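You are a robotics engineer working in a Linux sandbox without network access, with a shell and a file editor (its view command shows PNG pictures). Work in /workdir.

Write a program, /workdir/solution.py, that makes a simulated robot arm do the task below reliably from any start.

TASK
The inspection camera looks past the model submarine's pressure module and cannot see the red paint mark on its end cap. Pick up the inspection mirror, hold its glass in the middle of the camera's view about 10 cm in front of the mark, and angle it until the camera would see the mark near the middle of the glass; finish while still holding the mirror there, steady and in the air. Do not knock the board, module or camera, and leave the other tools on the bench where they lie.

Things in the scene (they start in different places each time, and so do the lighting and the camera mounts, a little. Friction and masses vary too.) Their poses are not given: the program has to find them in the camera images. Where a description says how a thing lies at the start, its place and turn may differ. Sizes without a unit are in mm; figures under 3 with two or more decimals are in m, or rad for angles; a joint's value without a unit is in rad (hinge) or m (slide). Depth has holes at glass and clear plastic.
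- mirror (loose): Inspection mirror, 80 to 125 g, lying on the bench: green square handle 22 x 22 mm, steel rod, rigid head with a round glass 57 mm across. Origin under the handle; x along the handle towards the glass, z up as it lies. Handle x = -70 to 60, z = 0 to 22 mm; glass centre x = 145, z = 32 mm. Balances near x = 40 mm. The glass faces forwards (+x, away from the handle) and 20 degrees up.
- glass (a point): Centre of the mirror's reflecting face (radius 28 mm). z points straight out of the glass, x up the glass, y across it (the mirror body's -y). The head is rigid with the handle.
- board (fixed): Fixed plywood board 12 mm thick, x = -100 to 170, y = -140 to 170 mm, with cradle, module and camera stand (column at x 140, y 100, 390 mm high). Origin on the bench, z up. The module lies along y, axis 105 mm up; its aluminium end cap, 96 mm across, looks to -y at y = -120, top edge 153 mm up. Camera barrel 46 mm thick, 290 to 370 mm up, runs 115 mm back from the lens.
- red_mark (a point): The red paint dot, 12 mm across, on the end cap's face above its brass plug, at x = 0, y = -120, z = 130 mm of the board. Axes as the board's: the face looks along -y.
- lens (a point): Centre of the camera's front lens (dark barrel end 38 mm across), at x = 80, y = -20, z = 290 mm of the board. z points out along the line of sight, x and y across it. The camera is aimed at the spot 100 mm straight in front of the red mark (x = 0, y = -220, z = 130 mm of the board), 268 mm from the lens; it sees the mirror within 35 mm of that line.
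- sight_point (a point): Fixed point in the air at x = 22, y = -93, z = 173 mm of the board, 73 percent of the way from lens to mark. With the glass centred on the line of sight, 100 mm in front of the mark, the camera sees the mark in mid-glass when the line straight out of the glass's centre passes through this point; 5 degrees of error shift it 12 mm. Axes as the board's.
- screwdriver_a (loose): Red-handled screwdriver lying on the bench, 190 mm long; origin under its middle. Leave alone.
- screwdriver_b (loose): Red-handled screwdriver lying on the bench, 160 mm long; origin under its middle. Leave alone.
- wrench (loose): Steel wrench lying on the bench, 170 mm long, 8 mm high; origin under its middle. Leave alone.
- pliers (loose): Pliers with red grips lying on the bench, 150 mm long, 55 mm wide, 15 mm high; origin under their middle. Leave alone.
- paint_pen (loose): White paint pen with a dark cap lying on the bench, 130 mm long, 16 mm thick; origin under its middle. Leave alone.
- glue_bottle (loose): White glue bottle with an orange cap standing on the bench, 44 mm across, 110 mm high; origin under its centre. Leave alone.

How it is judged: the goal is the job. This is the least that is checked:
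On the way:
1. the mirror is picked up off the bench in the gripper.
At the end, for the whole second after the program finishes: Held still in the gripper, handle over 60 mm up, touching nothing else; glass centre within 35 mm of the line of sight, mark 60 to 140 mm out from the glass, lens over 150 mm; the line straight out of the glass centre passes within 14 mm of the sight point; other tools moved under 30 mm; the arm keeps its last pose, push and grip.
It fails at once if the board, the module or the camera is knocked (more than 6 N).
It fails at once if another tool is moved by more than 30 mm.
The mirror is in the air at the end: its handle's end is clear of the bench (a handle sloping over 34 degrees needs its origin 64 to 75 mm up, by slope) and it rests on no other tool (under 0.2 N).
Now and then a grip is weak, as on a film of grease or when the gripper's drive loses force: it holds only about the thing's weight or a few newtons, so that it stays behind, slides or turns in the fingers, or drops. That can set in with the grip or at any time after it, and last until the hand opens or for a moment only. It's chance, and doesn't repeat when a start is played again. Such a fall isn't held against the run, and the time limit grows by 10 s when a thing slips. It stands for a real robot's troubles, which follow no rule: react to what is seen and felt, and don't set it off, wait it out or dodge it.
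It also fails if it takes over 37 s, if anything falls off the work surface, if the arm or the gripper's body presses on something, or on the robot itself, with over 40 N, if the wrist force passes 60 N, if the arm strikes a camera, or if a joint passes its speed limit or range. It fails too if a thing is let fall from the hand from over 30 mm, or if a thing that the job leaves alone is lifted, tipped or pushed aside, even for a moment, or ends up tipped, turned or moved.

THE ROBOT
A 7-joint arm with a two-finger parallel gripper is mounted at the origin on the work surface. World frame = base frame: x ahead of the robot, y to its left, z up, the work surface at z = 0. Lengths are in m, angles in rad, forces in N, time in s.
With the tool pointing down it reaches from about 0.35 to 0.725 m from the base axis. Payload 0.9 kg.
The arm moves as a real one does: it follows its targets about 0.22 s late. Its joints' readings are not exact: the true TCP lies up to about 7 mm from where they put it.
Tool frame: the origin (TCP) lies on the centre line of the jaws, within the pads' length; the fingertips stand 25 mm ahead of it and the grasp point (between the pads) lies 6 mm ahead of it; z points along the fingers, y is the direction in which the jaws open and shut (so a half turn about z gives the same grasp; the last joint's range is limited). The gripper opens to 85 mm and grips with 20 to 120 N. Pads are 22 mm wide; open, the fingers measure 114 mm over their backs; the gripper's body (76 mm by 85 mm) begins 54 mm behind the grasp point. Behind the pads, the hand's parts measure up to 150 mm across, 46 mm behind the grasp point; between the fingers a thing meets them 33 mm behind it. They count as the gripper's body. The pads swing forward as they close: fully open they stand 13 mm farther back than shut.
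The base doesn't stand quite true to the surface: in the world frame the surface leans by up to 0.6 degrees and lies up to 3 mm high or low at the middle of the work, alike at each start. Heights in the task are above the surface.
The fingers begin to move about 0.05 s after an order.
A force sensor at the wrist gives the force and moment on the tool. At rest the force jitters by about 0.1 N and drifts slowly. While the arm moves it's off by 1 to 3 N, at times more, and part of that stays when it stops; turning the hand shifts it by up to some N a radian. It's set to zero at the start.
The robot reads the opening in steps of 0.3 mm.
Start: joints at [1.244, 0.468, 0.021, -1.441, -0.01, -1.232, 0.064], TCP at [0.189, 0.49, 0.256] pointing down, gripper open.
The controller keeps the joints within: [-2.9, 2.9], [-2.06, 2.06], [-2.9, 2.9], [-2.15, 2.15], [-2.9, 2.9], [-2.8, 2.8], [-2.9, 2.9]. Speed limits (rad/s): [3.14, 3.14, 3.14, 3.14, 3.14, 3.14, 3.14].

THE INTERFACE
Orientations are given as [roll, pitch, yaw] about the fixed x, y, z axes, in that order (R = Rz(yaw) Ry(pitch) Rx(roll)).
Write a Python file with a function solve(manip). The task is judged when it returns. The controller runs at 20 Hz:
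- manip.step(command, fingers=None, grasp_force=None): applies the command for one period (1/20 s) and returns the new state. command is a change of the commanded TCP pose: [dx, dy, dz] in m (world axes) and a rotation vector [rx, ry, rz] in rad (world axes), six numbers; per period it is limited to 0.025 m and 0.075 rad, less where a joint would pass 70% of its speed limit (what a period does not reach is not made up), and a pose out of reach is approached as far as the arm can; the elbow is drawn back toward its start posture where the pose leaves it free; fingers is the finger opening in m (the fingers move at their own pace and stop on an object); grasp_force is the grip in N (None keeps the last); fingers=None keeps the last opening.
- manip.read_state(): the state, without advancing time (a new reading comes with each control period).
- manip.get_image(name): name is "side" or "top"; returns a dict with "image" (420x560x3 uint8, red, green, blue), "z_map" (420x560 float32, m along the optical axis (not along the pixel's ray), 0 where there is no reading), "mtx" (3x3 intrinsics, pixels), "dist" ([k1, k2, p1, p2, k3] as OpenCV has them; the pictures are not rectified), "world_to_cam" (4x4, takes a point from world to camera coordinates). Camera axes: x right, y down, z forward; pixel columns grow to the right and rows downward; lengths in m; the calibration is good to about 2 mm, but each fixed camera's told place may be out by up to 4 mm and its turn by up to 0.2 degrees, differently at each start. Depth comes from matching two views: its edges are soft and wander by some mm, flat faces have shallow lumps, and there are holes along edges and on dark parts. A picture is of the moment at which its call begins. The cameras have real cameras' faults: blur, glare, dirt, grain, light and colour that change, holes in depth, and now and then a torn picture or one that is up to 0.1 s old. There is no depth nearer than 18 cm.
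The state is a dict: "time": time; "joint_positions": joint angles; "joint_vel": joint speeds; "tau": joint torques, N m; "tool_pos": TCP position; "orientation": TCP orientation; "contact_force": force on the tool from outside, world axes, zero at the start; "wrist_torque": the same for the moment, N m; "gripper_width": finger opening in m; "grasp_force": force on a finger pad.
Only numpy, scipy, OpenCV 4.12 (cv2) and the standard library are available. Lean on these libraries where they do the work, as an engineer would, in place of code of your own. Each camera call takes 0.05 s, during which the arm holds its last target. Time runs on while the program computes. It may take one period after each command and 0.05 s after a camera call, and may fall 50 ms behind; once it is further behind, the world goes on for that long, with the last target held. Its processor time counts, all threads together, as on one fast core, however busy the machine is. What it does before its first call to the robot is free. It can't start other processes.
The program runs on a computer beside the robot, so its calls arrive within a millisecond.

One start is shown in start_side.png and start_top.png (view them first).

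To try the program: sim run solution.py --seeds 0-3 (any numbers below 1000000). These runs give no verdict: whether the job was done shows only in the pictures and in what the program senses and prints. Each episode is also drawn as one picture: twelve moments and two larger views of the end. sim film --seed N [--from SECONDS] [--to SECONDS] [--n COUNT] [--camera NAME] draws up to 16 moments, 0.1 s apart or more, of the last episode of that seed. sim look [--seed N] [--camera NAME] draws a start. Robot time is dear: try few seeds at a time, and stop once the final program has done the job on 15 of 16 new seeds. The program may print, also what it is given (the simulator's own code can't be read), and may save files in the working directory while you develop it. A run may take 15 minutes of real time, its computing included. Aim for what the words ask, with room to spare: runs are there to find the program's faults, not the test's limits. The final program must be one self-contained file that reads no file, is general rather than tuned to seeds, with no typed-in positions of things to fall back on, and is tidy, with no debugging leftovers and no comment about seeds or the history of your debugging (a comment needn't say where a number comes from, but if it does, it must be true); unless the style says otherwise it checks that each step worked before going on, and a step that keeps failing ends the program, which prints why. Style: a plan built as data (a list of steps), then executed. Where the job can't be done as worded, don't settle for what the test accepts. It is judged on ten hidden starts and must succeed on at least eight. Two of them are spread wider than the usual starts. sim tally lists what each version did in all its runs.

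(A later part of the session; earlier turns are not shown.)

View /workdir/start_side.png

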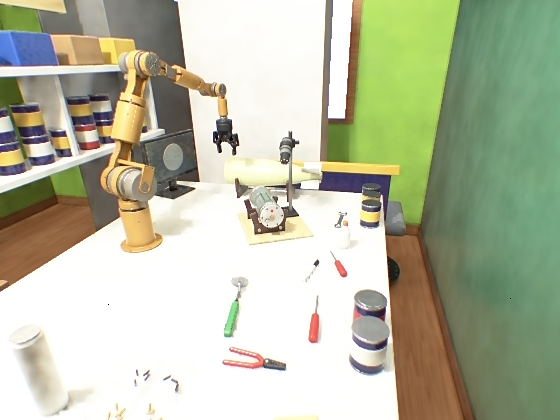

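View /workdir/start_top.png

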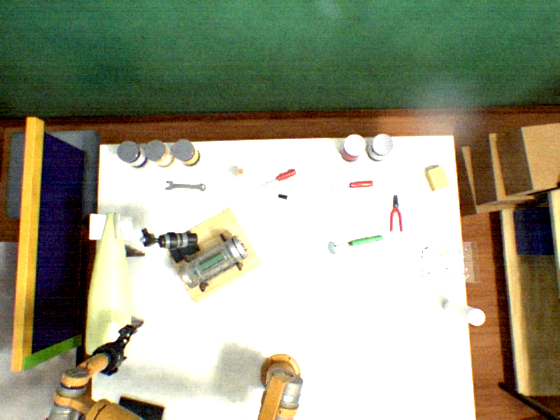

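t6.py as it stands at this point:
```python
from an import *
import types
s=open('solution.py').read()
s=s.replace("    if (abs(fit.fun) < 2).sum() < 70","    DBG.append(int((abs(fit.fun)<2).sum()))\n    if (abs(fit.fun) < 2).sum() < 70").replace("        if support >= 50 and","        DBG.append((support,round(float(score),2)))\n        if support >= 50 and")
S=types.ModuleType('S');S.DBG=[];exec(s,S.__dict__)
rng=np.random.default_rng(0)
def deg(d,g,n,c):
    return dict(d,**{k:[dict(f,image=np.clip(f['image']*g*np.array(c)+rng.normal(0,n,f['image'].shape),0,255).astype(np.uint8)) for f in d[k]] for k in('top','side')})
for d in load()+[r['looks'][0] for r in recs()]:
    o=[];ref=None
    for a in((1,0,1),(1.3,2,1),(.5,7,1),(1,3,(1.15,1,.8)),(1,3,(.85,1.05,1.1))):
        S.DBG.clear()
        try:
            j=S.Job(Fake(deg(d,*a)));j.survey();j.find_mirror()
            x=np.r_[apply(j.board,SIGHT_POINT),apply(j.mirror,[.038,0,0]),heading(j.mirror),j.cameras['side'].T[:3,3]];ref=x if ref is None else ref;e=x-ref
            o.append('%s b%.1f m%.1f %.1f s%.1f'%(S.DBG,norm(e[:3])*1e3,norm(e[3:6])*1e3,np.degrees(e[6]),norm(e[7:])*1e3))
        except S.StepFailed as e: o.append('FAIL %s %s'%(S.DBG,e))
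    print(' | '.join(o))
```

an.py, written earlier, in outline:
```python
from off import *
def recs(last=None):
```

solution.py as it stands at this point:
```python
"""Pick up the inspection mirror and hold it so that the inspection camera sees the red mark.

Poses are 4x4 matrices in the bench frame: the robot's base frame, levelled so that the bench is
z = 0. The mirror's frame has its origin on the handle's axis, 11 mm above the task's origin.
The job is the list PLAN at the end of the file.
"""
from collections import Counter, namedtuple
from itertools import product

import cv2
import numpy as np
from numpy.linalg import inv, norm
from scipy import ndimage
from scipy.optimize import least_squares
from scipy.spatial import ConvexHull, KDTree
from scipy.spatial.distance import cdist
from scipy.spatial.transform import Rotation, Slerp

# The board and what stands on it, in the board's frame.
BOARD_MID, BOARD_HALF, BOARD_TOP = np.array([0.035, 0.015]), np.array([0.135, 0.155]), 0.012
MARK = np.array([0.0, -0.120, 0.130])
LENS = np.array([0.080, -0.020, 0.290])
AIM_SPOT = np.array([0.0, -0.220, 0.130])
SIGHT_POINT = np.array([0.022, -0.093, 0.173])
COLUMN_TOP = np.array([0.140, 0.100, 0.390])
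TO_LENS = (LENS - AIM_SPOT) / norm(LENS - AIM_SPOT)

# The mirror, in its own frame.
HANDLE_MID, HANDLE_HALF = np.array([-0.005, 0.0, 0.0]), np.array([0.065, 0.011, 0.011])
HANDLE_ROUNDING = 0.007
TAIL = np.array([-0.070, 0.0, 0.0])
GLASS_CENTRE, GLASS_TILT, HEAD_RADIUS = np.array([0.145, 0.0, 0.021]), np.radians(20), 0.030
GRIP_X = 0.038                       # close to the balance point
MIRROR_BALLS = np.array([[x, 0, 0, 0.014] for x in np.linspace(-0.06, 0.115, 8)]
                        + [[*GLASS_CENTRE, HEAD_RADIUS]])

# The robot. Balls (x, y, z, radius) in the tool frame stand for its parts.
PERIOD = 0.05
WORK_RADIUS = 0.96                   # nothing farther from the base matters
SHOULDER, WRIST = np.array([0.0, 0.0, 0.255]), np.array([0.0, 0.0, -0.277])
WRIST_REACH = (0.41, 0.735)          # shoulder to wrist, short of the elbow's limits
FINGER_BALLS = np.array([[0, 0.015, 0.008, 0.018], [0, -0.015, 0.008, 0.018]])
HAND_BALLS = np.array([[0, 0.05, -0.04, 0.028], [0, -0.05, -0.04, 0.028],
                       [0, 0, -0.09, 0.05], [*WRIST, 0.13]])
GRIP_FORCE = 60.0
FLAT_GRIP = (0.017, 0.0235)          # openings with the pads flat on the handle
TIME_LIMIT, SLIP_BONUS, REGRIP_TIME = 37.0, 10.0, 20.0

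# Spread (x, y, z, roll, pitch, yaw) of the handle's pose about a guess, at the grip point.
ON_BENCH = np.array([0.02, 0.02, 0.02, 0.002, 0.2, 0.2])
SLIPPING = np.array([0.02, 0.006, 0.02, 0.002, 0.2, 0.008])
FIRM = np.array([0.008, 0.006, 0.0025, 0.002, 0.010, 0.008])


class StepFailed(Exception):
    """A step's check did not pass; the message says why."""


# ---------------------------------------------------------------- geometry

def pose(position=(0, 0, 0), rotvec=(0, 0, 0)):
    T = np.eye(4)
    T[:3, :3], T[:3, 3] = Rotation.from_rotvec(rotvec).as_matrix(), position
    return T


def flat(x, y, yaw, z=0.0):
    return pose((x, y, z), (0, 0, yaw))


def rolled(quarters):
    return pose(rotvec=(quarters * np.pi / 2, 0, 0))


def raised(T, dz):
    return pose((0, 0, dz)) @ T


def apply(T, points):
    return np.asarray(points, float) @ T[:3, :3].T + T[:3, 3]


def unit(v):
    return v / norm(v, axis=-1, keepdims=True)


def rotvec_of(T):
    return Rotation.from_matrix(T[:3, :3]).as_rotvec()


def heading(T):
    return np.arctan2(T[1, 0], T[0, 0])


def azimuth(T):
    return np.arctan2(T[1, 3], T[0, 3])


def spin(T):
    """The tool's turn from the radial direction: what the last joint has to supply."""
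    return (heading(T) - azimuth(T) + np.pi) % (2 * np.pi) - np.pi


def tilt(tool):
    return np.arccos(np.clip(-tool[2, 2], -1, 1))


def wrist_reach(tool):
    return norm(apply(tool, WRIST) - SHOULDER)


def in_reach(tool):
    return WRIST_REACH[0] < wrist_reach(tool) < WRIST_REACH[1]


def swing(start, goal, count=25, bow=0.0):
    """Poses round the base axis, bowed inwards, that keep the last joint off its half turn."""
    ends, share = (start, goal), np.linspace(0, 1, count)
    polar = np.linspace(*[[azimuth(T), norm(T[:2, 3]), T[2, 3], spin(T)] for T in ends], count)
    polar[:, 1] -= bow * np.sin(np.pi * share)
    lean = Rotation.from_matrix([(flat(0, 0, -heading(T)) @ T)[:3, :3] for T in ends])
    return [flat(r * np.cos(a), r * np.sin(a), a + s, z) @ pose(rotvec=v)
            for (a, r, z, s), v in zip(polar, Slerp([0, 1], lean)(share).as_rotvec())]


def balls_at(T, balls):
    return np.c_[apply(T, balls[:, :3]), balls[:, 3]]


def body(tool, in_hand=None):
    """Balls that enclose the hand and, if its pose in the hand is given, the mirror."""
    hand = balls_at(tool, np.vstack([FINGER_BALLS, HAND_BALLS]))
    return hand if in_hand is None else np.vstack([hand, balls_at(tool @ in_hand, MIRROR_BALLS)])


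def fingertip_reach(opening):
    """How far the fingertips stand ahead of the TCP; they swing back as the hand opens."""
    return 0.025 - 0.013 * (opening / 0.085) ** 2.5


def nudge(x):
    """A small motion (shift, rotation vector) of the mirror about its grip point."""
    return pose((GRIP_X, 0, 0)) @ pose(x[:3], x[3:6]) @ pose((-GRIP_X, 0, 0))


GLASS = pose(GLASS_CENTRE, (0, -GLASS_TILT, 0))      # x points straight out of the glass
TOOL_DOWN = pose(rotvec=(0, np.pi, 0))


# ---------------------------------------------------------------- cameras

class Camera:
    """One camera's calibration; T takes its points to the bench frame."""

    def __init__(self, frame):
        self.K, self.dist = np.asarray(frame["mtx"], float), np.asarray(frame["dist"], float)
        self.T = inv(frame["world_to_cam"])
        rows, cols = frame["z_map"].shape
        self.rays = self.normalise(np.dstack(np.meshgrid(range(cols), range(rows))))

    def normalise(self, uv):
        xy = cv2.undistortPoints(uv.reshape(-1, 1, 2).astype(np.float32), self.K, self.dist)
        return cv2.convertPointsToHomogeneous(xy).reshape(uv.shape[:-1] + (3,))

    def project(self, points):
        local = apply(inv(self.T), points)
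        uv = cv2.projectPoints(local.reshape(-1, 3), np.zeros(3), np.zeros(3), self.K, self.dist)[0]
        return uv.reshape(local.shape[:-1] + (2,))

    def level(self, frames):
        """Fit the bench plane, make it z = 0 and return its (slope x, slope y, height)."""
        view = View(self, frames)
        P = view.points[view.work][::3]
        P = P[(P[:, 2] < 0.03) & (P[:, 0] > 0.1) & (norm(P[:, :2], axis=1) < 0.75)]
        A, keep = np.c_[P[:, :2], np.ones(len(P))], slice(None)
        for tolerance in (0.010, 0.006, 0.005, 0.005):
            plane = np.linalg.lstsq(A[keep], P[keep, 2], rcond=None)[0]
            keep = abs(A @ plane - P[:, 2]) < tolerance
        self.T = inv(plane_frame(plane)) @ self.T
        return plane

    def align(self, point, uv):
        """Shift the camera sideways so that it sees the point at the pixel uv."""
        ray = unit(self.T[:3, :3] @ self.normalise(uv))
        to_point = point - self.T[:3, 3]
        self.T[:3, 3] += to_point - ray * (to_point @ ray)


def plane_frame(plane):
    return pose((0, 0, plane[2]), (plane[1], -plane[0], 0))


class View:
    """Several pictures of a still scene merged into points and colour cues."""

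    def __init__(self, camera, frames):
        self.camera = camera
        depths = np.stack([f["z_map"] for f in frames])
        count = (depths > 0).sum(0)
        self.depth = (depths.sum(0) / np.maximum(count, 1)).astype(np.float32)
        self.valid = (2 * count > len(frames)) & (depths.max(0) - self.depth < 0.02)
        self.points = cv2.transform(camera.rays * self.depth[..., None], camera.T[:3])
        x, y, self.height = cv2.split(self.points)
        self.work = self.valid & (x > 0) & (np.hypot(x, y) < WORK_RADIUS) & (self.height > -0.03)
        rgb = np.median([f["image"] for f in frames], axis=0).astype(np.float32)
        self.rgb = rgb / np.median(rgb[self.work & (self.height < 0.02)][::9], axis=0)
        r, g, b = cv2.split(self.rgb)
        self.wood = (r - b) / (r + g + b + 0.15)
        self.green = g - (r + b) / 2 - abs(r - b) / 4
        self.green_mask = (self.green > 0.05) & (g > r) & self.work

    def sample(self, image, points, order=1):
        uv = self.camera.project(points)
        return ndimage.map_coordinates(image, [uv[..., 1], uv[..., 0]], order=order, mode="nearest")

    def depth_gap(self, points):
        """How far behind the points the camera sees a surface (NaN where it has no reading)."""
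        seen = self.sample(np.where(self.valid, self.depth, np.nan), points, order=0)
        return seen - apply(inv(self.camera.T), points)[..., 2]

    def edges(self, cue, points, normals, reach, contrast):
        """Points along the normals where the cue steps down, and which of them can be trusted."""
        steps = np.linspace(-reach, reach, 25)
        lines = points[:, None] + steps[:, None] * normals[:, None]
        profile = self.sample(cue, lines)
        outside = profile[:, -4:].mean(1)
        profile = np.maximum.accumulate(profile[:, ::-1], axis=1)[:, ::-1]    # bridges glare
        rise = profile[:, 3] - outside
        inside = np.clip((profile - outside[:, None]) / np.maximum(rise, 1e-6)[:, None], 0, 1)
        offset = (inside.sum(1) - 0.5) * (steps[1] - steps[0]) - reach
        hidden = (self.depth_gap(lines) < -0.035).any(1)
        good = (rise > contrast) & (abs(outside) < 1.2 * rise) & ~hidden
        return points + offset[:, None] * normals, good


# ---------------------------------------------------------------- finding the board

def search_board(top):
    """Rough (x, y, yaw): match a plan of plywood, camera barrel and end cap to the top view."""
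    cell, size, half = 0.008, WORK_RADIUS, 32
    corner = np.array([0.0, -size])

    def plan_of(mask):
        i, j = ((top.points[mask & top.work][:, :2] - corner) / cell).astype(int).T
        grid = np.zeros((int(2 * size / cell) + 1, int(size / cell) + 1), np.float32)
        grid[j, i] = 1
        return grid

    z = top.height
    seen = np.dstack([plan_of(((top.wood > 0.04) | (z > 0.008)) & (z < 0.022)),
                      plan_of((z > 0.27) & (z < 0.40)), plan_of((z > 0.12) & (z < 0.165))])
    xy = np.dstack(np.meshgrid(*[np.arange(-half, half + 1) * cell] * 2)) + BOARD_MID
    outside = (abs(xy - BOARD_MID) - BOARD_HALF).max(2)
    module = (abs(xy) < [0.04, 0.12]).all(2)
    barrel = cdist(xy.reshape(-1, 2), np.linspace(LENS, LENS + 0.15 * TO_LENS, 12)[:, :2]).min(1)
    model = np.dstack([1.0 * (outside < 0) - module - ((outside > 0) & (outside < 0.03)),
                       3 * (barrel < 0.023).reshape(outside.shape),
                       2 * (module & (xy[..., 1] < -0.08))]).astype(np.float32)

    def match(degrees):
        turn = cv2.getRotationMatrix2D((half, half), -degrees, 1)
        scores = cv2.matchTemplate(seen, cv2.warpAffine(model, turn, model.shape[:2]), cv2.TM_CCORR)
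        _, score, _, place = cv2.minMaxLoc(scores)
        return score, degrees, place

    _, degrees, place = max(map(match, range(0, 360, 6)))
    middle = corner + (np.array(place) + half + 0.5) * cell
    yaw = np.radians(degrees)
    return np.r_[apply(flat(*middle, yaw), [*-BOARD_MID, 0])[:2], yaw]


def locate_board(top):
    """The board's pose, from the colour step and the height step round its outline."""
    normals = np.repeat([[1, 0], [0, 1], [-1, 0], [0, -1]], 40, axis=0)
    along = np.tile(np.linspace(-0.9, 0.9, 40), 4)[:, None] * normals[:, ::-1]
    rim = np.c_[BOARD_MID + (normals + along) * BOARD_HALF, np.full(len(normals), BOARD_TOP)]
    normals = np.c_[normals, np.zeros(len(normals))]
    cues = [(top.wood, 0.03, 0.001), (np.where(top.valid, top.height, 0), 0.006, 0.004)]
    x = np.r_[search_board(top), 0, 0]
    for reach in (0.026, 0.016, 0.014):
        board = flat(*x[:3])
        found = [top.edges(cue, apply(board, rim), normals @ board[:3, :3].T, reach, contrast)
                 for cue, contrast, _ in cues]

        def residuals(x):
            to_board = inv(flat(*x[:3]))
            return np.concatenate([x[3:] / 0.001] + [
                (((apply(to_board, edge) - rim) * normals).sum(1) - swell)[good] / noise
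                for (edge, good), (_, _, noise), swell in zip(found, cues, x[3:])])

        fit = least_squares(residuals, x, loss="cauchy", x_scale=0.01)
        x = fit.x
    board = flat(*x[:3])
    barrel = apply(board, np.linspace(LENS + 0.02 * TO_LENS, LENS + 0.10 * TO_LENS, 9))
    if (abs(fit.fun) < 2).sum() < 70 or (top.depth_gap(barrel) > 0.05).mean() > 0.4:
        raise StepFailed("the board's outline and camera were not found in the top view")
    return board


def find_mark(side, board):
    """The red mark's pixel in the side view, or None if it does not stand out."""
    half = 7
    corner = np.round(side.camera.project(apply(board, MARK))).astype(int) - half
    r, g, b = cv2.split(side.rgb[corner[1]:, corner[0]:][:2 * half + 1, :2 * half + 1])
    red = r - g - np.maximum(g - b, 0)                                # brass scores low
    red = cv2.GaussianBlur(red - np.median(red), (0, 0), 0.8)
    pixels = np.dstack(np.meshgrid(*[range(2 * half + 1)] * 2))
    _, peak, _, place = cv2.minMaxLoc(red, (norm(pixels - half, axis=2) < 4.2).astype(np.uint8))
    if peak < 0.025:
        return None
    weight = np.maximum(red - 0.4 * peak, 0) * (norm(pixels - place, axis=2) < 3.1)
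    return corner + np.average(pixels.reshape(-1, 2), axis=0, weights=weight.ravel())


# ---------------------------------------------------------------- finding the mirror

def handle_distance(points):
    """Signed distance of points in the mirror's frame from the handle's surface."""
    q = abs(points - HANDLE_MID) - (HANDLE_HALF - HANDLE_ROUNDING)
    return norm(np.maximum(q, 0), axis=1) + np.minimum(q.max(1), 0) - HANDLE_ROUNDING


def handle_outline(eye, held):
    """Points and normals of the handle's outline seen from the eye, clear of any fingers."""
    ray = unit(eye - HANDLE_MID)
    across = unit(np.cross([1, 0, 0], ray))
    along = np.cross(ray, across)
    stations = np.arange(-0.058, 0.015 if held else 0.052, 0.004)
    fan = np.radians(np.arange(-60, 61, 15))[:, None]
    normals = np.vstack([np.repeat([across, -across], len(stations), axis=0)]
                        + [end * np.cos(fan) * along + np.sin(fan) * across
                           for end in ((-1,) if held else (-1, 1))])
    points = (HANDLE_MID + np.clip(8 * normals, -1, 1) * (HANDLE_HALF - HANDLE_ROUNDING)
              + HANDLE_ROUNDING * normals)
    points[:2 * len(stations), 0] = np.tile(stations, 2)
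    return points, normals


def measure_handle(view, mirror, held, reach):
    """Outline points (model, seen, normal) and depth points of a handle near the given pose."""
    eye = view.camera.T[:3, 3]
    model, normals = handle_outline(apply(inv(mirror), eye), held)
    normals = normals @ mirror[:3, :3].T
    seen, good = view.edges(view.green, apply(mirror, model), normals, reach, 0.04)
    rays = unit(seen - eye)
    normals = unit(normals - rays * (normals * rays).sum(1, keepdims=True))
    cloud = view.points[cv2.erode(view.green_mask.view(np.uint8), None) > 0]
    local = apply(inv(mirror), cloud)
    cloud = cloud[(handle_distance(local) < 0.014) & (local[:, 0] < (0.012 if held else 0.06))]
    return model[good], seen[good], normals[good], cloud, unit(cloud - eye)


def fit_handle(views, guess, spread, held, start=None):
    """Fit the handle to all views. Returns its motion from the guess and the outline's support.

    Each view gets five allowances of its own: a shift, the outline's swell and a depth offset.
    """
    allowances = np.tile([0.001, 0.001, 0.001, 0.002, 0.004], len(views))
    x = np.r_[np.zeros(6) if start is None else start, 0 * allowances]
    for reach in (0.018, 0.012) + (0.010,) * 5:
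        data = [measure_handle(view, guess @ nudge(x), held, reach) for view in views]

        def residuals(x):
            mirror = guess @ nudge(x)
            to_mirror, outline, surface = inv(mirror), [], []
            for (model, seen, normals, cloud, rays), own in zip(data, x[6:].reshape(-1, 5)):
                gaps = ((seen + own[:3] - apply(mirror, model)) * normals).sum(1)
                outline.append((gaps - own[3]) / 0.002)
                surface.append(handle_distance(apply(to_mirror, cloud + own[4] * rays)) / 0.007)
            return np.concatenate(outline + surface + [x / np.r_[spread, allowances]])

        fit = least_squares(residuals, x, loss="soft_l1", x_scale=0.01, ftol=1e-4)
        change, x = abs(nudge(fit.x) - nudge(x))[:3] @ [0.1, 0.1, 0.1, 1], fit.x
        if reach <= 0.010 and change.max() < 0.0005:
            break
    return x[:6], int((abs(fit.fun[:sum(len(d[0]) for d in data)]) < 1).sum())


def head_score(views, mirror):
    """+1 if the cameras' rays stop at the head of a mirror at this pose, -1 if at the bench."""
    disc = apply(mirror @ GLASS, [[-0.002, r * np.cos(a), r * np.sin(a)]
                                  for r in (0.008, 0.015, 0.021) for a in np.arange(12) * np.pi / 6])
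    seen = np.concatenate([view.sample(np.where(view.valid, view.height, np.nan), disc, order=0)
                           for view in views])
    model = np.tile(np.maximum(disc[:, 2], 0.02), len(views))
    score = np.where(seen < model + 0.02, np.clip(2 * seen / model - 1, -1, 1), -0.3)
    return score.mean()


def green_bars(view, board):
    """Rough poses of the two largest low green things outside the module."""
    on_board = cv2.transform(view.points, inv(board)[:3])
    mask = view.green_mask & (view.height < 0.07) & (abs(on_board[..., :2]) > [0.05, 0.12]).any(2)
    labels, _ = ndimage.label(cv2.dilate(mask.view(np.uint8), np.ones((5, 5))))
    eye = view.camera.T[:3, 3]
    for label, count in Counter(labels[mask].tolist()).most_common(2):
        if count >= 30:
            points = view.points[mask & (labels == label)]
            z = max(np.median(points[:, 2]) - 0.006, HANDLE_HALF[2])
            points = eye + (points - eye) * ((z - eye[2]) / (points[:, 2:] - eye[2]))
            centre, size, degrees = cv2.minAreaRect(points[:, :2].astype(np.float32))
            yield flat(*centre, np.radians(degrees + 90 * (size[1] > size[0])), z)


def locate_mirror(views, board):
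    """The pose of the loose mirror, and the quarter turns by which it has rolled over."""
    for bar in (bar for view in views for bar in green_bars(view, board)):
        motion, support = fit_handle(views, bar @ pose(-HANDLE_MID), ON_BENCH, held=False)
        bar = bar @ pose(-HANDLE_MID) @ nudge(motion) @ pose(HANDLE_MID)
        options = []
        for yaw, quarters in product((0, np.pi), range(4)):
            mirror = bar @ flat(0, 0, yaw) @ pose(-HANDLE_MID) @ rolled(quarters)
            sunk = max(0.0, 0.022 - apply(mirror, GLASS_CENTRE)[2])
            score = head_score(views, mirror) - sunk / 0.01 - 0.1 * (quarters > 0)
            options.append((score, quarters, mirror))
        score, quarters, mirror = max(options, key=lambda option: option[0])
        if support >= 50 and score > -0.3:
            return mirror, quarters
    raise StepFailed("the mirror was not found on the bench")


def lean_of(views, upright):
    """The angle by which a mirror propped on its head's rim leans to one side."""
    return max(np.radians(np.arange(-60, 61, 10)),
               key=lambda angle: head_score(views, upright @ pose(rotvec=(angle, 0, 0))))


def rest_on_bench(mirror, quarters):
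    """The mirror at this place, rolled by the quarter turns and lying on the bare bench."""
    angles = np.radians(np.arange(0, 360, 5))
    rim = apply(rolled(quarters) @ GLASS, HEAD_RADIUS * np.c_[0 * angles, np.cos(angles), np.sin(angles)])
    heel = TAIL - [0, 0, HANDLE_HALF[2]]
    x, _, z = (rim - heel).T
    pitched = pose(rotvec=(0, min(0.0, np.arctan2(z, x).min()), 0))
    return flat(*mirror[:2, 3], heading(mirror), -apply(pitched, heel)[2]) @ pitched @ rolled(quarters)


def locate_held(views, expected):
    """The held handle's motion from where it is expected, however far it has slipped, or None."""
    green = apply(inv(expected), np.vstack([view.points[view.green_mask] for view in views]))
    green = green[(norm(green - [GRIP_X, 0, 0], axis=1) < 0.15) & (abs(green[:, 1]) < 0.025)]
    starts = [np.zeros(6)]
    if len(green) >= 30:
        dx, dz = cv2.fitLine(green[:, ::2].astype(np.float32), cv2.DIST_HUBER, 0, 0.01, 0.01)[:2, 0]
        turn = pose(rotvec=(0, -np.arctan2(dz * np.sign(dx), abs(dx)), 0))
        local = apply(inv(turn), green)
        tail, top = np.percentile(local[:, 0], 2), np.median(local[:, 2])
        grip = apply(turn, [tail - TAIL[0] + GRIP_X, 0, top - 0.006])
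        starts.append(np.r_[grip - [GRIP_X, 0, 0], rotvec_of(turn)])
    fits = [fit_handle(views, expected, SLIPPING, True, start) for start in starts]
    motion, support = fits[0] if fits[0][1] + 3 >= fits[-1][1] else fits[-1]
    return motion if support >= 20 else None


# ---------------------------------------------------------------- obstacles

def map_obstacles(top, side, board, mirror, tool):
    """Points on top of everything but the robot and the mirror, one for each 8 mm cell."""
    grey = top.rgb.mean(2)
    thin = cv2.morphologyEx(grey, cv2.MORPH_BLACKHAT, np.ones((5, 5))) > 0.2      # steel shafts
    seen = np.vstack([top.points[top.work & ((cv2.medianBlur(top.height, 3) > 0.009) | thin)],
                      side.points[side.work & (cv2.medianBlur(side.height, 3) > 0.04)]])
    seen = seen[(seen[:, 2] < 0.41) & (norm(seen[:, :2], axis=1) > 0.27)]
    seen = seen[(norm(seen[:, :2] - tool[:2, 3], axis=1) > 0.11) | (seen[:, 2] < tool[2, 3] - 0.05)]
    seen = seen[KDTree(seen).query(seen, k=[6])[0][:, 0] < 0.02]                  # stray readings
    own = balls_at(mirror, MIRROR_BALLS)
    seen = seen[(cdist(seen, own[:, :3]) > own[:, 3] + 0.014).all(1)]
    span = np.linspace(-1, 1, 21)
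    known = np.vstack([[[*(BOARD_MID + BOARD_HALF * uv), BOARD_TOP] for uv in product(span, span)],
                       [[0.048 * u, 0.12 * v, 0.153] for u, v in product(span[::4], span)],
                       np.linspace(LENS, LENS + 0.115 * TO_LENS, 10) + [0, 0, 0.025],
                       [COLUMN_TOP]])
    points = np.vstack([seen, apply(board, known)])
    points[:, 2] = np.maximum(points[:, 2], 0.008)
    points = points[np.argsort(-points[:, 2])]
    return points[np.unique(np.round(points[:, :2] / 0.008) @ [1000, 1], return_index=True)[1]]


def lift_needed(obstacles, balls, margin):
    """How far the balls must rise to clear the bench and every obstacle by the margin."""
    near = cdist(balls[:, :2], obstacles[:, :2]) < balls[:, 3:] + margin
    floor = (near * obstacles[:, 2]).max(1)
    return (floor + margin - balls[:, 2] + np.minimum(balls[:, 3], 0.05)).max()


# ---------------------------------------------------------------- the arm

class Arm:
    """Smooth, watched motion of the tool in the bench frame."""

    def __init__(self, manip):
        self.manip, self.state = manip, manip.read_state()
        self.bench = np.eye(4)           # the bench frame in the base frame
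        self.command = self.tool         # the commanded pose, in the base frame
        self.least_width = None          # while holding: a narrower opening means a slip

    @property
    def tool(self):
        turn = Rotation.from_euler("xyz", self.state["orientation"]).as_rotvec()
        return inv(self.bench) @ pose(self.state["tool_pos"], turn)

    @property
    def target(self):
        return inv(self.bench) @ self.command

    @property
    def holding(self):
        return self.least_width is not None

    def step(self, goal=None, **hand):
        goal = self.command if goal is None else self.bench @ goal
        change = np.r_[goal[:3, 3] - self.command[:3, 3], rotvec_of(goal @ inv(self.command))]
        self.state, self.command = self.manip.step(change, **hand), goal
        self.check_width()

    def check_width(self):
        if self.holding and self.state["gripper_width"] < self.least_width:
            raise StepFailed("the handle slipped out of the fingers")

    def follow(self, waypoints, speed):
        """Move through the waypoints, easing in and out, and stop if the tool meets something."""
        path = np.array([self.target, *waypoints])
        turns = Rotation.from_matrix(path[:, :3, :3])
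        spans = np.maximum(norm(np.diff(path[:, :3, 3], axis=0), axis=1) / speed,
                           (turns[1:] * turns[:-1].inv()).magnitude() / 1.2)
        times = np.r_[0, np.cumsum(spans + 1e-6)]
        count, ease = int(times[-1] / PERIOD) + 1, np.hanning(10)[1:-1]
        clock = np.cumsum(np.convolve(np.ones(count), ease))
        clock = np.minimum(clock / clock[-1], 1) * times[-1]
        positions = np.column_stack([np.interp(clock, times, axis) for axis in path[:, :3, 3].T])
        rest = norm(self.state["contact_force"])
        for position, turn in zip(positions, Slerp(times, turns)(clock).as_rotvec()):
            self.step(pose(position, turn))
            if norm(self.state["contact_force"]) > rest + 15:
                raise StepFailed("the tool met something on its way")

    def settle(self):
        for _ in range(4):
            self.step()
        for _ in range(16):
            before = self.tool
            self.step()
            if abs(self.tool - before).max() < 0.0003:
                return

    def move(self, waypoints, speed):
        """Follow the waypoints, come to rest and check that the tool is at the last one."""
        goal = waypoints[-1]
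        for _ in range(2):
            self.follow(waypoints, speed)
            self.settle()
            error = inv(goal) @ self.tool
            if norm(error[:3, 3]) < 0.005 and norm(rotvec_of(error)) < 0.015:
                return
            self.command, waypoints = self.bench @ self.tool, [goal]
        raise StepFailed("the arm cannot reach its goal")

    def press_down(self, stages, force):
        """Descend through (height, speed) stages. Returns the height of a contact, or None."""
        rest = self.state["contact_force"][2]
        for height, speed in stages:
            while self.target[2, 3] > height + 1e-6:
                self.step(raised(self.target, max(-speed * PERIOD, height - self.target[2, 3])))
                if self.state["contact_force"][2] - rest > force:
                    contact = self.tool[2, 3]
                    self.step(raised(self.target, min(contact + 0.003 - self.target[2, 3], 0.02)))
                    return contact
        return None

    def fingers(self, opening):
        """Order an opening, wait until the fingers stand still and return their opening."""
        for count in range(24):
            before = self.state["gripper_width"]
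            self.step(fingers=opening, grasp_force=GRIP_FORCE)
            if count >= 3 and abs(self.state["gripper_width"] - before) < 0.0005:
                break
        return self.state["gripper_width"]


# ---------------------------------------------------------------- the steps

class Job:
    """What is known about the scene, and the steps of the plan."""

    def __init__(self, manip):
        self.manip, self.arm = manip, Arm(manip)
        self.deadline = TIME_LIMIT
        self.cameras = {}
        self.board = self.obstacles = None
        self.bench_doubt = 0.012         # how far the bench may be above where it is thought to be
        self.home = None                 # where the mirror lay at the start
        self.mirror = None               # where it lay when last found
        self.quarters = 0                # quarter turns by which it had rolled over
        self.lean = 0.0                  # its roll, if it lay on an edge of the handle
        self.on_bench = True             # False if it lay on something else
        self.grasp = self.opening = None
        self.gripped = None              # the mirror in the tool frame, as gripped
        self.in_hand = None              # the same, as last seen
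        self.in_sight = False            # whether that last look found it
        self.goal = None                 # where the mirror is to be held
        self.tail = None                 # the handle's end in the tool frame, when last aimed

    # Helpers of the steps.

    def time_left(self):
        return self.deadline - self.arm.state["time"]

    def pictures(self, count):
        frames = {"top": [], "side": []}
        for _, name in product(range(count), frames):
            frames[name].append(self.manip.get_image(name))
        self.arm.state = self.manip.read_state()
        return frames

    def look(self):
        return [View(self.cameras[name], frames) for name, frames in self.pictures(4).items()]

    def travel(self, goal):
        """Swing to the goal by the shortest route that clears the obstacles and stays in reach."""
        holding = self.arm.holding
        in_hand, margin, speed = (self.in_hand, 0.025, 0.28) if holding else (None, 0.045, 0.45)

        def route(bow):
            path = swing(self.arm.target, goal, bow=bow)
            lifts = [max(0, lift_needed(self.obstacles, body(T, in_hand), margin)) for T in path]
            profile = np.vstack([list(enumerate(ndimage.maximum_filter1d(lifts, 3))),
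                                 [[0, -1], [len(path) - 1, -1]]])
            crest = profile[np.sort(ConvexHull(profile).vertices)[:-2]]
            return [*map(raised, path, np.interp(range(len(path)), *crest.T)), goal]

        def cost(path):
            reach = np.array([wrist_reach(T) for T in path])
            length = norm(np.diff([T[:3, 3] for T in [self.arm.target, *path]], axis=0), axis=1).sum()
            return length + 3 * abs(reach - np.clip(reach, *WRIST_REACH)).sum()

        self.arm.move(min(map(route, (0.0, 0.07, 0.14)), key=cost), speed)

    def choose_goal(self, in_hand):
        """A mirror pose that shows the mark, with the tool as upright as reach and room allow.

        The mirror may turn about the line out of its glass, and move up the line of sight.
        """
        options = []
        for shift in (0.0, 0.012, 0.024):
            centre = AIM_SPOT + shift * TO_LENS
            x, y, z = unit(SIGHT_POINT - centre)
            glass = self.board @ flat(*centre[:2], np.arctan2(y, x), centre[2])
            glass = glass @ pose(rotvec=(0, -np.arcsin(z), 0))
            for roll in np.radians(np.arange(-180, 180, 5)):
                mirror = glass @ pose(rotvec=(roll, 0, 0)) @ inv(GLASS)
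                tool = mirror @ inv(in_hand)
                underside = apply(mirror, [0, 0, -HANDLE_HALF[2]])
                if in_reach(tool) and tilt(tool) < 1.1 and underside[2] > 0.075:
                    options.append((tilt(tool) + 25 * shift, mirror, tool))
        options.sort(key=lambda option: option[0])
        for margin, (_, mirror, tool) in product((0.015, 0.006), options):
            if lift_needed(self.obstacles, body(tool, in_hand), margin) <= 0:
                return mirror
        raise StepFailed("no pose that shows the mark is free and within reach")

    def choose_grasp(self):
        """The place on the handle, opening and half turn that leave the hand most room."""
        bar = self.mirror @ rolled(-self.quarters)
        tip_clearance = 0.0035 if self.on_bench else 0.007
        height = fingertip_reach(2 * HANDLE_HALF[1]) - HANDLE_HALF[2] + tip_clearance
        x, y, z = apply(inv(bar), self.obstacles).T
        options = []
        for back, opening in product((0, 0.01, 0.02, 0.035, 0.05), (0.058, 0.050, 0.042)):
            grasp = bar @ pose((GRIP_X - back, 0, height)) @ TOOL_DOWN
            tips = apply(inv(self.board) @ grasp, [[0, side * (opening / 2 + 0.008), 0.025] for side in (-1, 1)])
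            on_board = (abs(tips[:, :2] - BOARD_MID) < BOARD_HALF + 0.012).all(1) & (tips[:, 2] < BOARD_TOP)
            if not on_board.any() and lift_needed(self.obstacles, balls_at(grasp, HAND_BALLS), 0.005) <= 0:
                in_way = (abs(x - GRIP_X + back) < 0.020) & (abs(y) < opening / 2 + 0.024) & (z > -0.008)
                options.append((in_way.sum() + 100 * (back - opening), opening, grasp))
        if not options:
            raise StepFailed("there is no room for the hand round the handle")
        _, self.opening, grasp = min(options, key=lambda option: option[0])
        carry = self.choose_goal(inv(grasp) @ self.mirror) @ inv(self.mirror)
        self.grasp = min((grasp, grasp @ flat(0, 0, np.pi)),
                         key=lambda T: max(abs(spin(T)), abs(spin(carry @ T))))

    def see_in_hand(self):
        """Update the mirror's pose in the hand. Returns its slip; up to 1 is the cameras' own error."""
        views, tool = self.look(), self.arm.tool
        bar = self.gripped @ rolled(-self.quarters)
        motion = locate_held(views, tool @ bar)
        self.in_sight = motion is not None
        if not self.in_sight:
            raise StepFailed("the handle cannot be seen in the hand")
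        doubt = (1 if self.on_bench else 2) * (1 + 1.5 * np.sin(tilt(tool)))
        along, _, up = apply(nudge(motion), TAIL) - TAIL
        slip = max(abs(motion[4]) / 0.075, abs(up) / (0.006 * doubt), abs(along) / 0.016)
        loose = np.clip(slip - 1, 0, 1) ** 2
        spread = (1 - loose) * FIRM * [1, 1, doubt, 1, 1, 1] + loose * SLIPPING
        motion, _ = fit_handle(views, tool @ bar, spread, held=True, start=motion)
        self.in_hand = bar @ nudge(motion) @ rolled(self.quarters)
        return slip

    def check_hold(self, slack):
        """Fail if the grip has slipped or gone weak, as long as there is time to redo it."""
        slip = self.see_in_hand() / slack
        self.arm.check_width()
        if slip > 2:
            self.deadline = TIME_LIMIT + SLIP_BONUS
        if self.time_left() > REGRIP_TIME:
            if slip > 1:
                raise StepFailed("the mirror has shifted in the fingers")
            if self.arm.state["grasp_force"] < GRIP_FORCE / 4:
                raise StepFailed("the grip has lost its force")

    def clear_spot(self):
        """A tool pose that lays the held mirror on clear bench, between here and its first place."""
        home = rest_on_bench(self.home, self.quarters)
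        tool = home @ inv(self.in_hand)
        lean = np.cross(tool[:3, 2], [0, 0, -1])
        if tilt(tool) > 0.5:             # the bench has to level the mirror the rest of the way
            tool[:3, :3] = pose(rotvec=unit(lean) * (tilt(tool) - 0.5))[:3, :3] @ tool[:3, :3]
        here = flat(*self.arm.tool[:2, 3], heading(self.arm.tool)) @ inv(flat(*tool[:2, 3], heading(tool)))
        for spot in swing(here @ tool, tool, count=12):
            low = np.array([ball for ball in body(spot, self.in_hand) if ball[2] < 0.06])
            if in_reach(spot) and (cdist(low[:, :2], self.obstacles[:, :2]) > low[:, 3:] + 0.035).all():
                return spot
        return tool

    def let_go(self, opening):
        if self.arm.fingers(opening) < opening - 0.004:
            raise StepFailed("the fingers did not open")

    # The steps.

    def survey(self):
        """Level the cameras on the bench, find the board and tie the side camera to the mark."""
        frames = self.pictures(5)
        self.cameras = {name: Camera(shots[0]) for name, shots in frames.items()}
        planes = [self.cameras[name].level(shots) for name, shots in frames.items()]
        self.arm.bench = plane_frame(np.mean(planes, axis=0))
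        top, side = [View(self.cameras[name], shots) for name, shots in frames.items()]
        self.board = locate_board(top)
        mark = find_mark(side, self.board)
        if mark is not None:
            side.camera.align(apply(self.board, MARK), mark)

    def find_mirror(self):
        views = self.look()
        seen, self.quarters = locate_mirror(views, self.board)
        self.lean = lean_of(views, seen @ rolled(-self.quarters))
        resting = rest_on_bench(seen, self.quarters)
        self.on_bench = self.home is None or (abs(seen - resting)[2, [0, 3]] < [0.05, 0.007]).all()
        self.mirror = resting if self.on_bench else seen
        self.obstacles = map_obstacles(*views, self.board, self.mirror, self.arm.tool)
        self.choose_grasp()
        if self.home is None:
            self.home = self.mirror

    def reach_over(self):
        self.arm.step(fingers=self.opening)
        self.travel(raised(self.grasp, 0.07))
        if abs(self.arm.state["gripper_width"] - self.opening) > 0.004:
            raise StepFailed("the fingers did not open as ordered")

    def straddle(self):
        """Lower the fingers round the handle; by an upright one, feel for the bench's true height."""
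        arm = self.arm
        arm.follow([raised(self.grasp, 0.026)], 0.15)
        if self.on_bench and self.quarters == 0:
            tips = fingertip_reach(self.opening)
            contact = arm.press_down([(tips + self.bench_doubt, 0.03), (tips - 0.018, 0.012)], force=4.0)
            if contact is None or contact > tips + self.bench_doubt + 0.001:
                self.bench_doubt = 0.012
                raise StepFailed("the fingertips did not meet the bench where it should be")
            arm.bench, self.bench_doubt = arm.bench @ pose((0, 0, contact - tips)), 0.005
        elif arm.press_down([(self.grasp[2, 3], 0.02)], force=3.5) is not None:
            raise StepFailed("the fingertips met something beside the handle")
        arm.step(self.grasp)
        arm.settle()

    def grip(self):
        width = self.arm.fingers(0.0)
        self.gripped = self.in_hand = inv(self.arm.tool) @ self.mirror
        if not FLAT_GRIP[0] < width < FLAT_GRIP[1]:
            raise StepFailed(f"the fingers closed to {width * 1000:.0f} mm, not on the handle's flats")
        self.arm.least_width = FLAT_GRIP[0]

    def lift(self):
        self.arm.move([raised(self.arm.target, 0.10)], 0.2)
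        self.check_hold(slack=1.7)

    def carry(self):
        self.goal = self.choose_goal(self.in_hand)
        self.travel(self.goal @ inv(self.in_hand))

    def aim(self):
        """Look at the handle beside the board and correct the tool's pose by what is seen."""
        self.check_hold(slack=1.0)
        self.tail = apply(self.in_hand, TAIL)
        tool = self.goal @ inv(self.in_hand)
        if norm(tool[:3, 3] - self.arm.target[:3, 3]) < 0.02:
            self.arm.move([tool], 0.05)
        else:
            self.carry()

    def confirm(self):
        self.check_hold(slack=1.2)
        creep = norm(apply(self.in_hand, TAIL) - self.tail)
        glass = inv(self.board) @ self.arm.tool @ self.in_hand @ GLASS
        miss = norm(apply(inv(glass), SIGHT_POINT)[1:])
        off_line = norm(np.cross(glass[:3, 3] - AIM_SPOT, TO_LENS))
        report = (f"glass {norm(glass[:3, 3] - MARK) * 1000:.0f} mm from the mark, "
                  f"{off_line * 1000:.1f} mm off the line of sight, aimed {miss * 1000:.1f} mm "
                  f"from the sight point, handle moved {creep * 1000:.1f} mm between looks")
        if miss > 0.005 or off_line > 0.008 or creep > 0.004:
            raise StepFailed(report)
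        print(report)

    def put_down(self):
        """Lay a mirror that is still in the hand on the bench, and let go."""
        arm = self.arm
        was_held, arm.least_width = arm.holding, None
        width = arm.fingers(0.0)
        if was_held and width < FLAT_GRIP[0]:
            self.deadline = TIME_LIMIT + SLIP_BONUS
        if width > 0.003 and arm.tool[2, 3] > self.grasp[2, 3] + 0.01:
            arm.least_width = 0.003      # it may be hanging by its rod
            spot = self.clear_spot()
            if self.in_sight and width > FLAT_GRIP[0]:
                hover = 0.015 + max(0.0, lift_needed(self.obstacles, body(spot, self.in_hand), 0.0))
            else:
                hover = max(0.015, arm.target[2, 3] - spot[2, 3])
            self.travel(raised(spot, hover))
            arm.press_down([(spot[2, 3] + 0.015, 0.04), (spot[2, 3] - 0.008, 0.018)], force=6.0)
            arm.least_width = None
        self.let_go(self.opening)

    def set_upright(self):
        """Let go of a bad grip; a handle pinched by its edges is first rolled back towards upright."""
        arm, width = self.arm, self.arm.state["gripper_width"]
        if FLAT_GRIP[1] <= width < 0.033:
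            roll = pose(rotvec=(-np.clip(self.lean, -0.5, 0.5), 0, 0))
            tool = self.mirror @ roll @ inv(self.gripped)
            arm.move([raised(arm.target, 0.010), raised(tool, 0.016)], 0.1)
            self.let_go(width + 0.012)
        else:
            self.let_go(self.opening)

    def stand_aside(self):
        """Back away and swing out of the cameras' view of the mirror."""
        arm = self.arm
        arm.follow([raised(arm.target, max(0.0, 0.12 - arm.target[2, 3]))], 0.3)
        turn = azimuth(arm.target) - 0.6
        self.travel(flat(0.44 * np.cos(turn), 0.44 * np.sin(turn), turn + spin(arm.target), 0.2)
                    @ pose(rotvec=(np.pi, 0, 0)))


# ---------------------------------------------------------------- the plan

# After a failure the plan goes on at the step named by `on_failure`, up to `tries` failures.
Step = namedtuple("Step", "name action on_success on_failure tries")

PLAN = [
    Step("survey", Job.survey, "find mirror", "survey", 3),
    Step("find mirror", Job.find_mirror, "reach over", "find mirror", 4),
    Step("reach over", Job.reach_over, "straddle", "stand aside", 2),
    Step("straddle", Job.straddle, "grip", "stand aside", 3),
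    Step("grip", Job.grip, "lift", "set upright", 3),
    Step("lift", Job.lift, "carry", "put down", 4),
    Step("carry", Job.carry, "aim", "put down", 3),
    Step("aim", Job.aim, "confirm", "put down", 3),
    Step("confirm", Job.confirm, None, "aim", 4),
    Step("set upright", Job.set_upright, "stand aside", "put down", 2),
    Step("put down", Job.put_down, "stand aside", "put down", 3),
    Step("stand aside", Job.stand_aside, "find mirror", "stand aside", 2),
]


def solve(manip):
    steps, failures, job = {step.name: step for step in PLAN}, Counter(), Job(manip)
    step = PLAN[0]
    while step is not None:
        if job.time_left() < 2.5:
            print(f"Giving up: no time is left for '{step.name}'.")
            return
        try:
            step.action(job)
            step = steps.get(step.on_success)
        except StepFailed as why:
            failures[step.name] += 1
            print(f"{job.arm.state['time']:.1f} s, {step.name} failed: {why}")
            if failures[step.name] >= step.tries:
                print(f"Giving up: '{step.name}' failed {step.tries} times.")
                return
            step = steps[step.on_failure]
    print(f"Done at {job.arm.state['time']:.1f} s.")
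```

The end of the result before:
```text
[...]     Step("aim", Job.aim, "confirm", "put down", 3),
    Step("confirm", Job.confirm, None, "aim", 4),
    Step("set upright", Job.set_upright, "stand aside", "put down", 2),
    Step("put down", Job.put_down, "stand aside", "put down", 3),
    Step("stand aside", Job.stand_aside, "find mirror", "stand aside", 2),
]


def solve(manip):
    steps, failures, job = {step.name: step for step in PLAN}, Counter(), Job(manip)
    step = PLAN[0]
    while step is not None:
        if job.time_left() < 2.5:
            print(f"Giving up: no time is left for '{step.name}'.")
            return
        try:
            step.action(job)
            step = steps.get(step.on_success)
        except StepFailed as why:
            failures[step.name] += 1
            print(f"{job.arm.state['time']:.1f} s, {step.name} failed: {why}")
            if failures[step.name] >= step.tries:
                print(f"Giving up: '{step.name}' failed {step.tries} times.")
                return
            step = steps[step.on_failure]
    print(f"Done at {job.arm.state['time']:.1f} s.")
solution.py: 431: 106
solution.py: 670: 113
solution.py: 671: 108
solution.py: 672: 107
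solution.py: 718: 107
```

```bash
cd /workdir; cat > e6.py <<'E'
exec(open('ed.py').read())
rep('''        self.green_mask = (self.green > 0.05) & (g > r) & self.work
''','''        patches = (cv2.blur(self.green, (3, 3)) > 0.06) & (cv2.blur(g - r, (3, 3)) > 0.02)
        patches = cv2.morphologyEx(patches.view(np.uint8), cv2.MORPH_OPEN, np.ones((3, 3)))
        self.green_mask = (patches > 0) & self.work
''')
between("    for bar in (bar for view","def lean_of",'''    options = []
    for bar in (bar for view in views for bar in green_bars(view, board)):
        motion, support = fit_handle(views, bar @ pose(-HANDLE_MID), ON_BENCH, held=False)
        if support < 50:
            continue
        bar = bar @ pose(-HANDLE_MID) @ nudge(motion) @ pose(HANDLE_MID)
        for yaw, quarters in product((0, np.pi), range(4)):
            mirror = bar @ flat(0, 0, yaw) @ pose(-HANDLE_MID) @ rolled(quarters)
            sunk = max(0.0, 0.022 - apply(mirror, GLASS_CENTRE)[2])
            score = head_score(views, mirror) - sunk / 0.01 - 0.1 * (quarters > 0)
            if score > -0.1:
                options.append((score + support / 100, mirror, quarters))
    if not options:
        raise StepFailed("the mirror was not found on the bench")
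    return max(options, key=lambda option: option[0])[1:]


''')
rep('''    rim = apply(rolled(quarters) @ GLASS, HEAD_RADIUS * np.c_[0 * angles, np.cos(angles), np.sin(angles)])
''','''    circle = np.c_[0 * angles, np.cos(angles), np.sin(angles)]
    rim = apply(rolled(quarters) @ GLASS, HEAD_RADIUS * circle)
''')
between("            tips = apply(inv(self.board) @ grasp","        if not options:\n            raise StepFailed(\"there is no room",'''            if self.has_room(grasp, opening):
                in_way = (abs(x - GRIP_X + back) < 0.02) & (abs(y) < opening / 2 + 0.024) & (z > -0.008)
                options.append((in_way.sum() + 100 * (back - opening), opening, grasp))
''')
rep('''    def choose_grasp(self):''','''    def has_room(self, grasp, opening):
        """Whether the fingertips keep off the board and the rest of the hand off everything."""
        across = opening / 2 + 0.008
        tips = apply(inv(self.board) @ grasp, [[0, across, 0.025], [0, -across, 0.025]])
        over_board = (abs(tips[:, :2] - BOARD_MID) < BOARD_HALF + 0.012).all(1)
        return (not (over_board & (tips[:, 2] < BOARD_TOP)).any()
                and lift_needed(self.obstacles, balls_at(grasp, HAND_BALLS), 0.005) <= 0)

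    def choose_grasp(self):''')
rep('''        here = flat(*self.arm.tool[:2, 3], heading(self.arm.tool)) @ inv(flat(*tool[:2, 3], heading(tool)))
        for spot in swing(here @ tool, tool, count=12):''','''        here, there = [flat(*T[:2, 3], heading(T)) for T in (self.arm.tool, tool)]
        for spot in swing(here @ inv(there) @ tool, tool, count=12):''')
rep('''        holding = self.arm.holding
        in_hand, margin, speed = (self.in_hand, 0.025, 0.28) if holding else (None, 0.045, 0.45)
''','''        in_hand, margin, speed = (self.in_hand, 0.025, 0.28) if self.arm.holding else (None, 0.045, 0.45)
''')
rep("# After a failure the plan goes on at the step named by `on_failure`, up to `tries` failures.","# Each step names the one that follows it; the program ends when a step has failed `tries` times.")
open('solution.py','w').write(s)
E
python3 e6.py; sed -i 's/\.replace("        if support >= 50 and".*/.replace("        if support < 50:","        DBG.append(support)\\n        if support < 50:")/' t6.py; OMP_NUM_THREADS=1 python3 t6.py | cut -c1-260
cat > t7.py <<'E'
from an import *
rng=np.random.default_rng(0)
def deg(d,g,n):
    return dict(d,**{k:[dict(f,image=np.clip(f['image']*g+rng.normal(0,n,f['image'].shape),0,255).astype(np.uint8)) for f in d[k]] for k in('top','side')})
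for r in recs():
    j=Job(Fake(r['looks'][0]));j.survey();o=[]
    for l in [[l for l in r['looks'] if l['step']==s][-1] for s in('lift','confirm')]:
        j.arm.state=l['state'];j.arm.bench=l['bench']
        for a in((1,0),(1.3,2),(.5,7)):
            m=locate_held(views(j,deg(l,*a)),j.arm.tool@r['gripped'])
            o.append('NONE' if m is None else '%5.1f %5.1f %5.1f'%(np.degrees(m[4]),*(apply(nudge(m),TAIL)-TAIL)[::2]*1e3))
    print(' | '.join(o))
E
python3 t7.py
```

```text
[238, 147, 147] b0.0 m0.0 0.0 s0.0 | [238, 146, 146] b0.4 m0.7 -0.1 s0.9 | [219, 122, 122] b0.4 m0.3 0.8 s0.7 | [233, 146, 146] b0.2 m0.2 0.2 s0.6 | [233, 147, 146] b0.1 m0.3 0.0 s0.6
[262, 148, 148] b0.0 m0.0 0.0 s0.0 | [240, 148, 31, 148] b1.5 m0.8 -0.3 s1.2 | [236, 133, 133] b0.6 m3.7 -0.2 s9.6 | [250, 2, 4, 148] b0.4 m0.8 -0.1 s1.4 | [260, 148, 148] b0.3 m0.4 0.1 s0.7
[264, 144, 144] b0.0 m0.0 0.0 s0.0 | [218, 134, 134] b1.3 m1.5 -0.1 s0.7 | [243, 118, 120] b0.9 m1.6 -1.0 s4.6 | [253, 133, 133] b0.5 m2.6 -0.3 s3.6 | [250, 138, 140] b1.0 m0.1 -0.8 s0.5
[242, 148, 148] b0.0 m0.0 0.0 s0.0 | [215, 147, 147] b2.3 m0.8 0.3 s2.5 | [215, 125, 124] b1.9 m3.1 0.5 s4.6 | [232, 139, 25, 140] b0.4 m0.5 0.1 s0.7 | [232, 145, 145] b0.5 m0.2 -0.0 s0.2
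[230, 148, 148] b0.0 m0.0 0.0 s0.0 | [169, 124, 124] b3.0 m1.6 -0.6 s3.4 | [201, 134, 133] b1.7 m2.3 -0.1 s4.0 | [213, 137, 136] b1.8 m0.6 0.3 s1.5 | [199, 146, 146] b0.7 m0.9 0.0 s0.9
[269, 148, 148] b0.0 m0.0 0.0 s0.0 | [271, 148, 148] b1.6 m0.7 -0.1 s2.2 | [258, 128, 127] b0.2 m3.1 -1.0 s4.6 | [269, 147, 147] b0.1 m1.1 -0.4 s1.3 | [271, 148, 148] b0.1 m0.2 -0.2 s0.3
[230, 148, 148] b0.0 m0.0 0.0 s0.0 | [168, 123, 123] b3.2 m1.8 -0.6 s3.7 | [206, 136, 137] b1.6 m0.0 0.7 s1.2 | [214, 135, 135] b2.0 m0.5 0.2 s1.3 | [194, 144, 144] b0.9 m1.1 0.1 s0.9
[272, 148, 148] b0.0 m0.0 0.0 s0.0 | [267, 148, 148] b0.6 m1.0 -0.3 s0.6 | [249, 143, 142] b0.7 m2.1 -0.4 s2.4 | [271, 1, 3, 148] b0.1 m0.3 0.0 s0.5 | [270, 148, 148] b0.0 m0.4 -0.0 s0.6
[250, 148, 148] b0.0 m0.0 0.0 s0.0 | [235, 147, 147] b1.3 m0.6 0.4 s1.1 | [229, 136, 136] b0.8 m2.1 -0.0 s5.1 | [243, 148, 148] b0.1 m1.1 0.0 s2.1 | [247, 148, 148] b0.2 m0.3 0.2 s0.6
[239, 147, 147] b0.0 m0.0 0.0 s0.0 | [241, 146, 146] b0.1 m0.3 0.0 s1.1 | [217, 111, 111] b0.4 m2.3 -0.1 s3.8 | [238, 147, 147] b0.2 m0.1 0.3 s0.9 | [240, 146, 146] b0.2 m1.2 -0.3 s1.3
[141, 148, 148] b0.0 m0.0 0.0 s0.0 | [131, 112] b0.9 m0.2 0.3 s1.1 | [160, 118, 118] b0.3 m1.8 0.5 s4.9 | [159, 148, 148] b1.3 m2.2 0.4 s2.0 | [133, 148, 148] b0.9 m0.7 -0.1 s0.3
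[168, 148, 148] b0.0 m0.0 0.0 s0.0 | [147, 139, 139] b1.7 m1.6 0.4 s1.7 | [166, 128, 125] b1.5 m1.8 0.2 s1.8 | [165, 146, 146] b1.4 m0.2 0.1 s1.2 | [161, 148, 148] b0.3 m0.3 -0.3 s0.6
[252, 145, 145] b0.0 m0.0 0.0 s0.0 | [227, 146, 146, 0] b1.5 m1.8 -0.2 s1.3 | [240, 139, 138] b0.4 m1.4 0.1 s1.5 | [242, 146, 146] b0.3 m0.6 -0.1 s0.9 | [252, 146, 146] b0.1 m0.9 -0.0 s2.0
[247, 148, 148] b0.0 m0.0 0.0 s0.0 | [247, 148, 148] b0.3 m0.4 -0.1 s0.5 | [223, 121, 122] b0.3 m1.4 0.4 s2.9 | [249, 148, 148] b0.1 m0.9 -0.1 s1.8 | [248, 147, 147] b0.1 m0.5 0.1 s0.7
[262, 148, 148] b0.0 m0.0 0.0 s0.0 | [243, 148, 32, 148] b1.3 m0.8 -0.3 s1.2 | [239, 143, 140] b0.3 m1.2 0.6 s2.3 | [251, 0, 3, 148] b0.9 m0.8 0.0 s1.2 | [261, 148, 148] b0.1 m0.1 -0.0 s0.1
[285, 145, 145] b0.0 m0.0 0.0 s0.0 | [283, 146, 146] b0.4 m0.8 -0.2 s0.7 | [266, 131, 131] b0.2 m1.5 1.2 s2.9 | [283, 144, 144] b0.1 m0.3 -0.1 s0.6 | [286, 147, 147] b0.1 m1.0 0.1 s0.6
[281, 148, 148] b0.0 m0.0 0.0 s0.0 | [272, 148, 148] b1.5 m0.7 -0.3 s1.2 | [268, 121, 122] b0.4 m1.8 -0.6 s5.2 | [278, 137, 138] b1.4 m1.1 0.1 s2.0 | [280, 148, 148] b1.0 m0.6 -0.3 s1.1
[271, 148, 148] b0.0 m0.0 0.0 s0.0 | [270, 148, 148] b0.9 m1.0 0.7 s0.9 | [243, 132, 129] b0.6 m0.2 -0.2 s2.4 | [269, 148, 148] b1.2 m0.1 0.5 s1.0 | [271, 148, 148] b0.2 m0.1 0.0 s0.5
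[265, 147, 148] b0.0 m0.0 0.0 s0.0 | [259, 148, 148] b1.5 m0.4 0.0 s0.6 | [246, 137, 128] b0.6 m2.5 0.7 s1.2 | [262, 146, 146] b0.4 m0.8 0.1 s1.1 | [265, 145, 145] b0.0 m0.1 -0.1 s0.3
[203, 148, 148] b0.0 m0.0 0.0 s0.0 | [163, 145, 145] b2.7 m2.2 -0.1 s3.1 | [206, 144, 143] b0.3 m1.0 -0.3 s2.1 | [211, 147, 147] b0.3 m0.4 -0.2 s1.1 | [200, 148, 148] b1.0 m1.0 0.0 s1.7
[264, 144, 144] b0.0 m0.0 0.0 s0.0 | [220, 136, 137] b1.3 m1.2 -0.2 s0.5 | [250, 126, 128] b0.6 m3.2 -1.3 s1.7 | [251, 135, 135] b0.6 m1.4 -0.1 s2.1 | [246, 142, 142] b0.9 m1.1 -0.7 s0.7
  1.3  -0.1   1.4 |   0.8  -0.7   0.4 |  -0.7  -6.7   0.9 |   1.8  -2.9   4.8 |   1.4  -4.1   4.3 |   1.2  -3.2   3.6
 -0.0   0.7   0.4 |  -0.9   1.2  -1.3 |  -1.7   0.2  -2.1 |  -0.6   1.7  -2.5 |  -1.6   1.2  -3.4 |  -1.3   0.7  -4.5
 -1.3   1.7   0.0 |  -0.7   1.0   1.1 |  -2.3   0.8   0.7 |   1.8  -0.7  -0.2 |   1.6  -1.2   0.1 |   0.9  -1.9  -0.9
  1.1   1.2  -1.0 |   1.1   1.3  -1.1 |  -0.0   4.1  -4.0 |   2.2   2.4  -1.7 |   2.4   2.6  -1.4 |  -1.3   0.8  -8.2
 -5.0   0.5  -2.2 |  -4.4   1.4  -1.9 |  -4.9   1.4  -1.5 |  -3.2  -0.3   0.1 |  -3.1  -1.2   0.0 |  -2.9  -0.8  -0.7
  1.5  -1.4   0.6 |   0.2  -0.3  -2.0 |   5.2  -1.3   4.8 |  -1.1  -1.6   0.3 |  -0.4  -0.9  -0.1 |   0.4   2.3   1.0
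 -0.6  -0.8  -1.3 |  -0.4  -1.7  -0.7 |  -1.1  -0.9  -1.3 |  -0.3  -0.8  -2.5 |  -0.4  -0.4  -2.8 |  -0.7  -3.0  -2.4
  0.3   2.3  -0.9 |  -0.2   2.3  -2.2 |  -1.4  -2.8  -1.7 |  -0.4  -4.0  -0.4 |  -0.3  -4.3  -0.2 |   0.7  -2.1  -2.4
 -1.8   3.0  -1.8 |  -1.8   1.8  -2.0 |  -1.3   3.9  -1.4 |   0.5   4.3  -2.0 |  -0.2   3.8  -2.8 |   1.1   2.1  -1.8
 -0.4   1.4  -0.8 |  -0.6   0.9  -1.0 |  -0.8  -0.5  -0.8 |  -0.9   2.7  -2.0 |  -2.0   1.2  -2.3 |  -0.4   4.4  -2.7
 -0.2  -0.3  -0.7 |  -2.3  -0.1  -2.6 |  -0.8  -1.6  -5.0 |   0.0   0.9  -0.7 |  -1.0   0.8  -1.2 |  -0.3  -1.2  -0.2
 -1.2  -0.2  -1.2 |  -0.2   0.5  -1.4 |  -2.2  -0.8  -2.5 |  -0.5   0.5  -0.2 |   0.4   0.7  -0.0 |   0.1   0.8   0.0
 -0.2   1.9   0.3 |  -0.1   2.1  -0.3 |  -1.9   2.3  -2.1 |   0.7  -3.6  -0.1 |  -0.3  -4.7  -1.1 |   0.4  -5.5   0.3
 -0.2   0.2   0.3 |   0.2   0.8   0.2 |  -0.5  -0.1  -0.1 |  -0.1   0.3  -5.6 |   1.3   1.1  -5.3 |   1.0  -0.2  -6.8
  0.7  -1.8  -0.9 |   0.4  -2.9  -0.6 |   0.3  -4.6  -0.0 |  -2.4   1.8  -2.1 |  -2.9   2.2  -2.5 |  -3.1   4.4  -4.5
```

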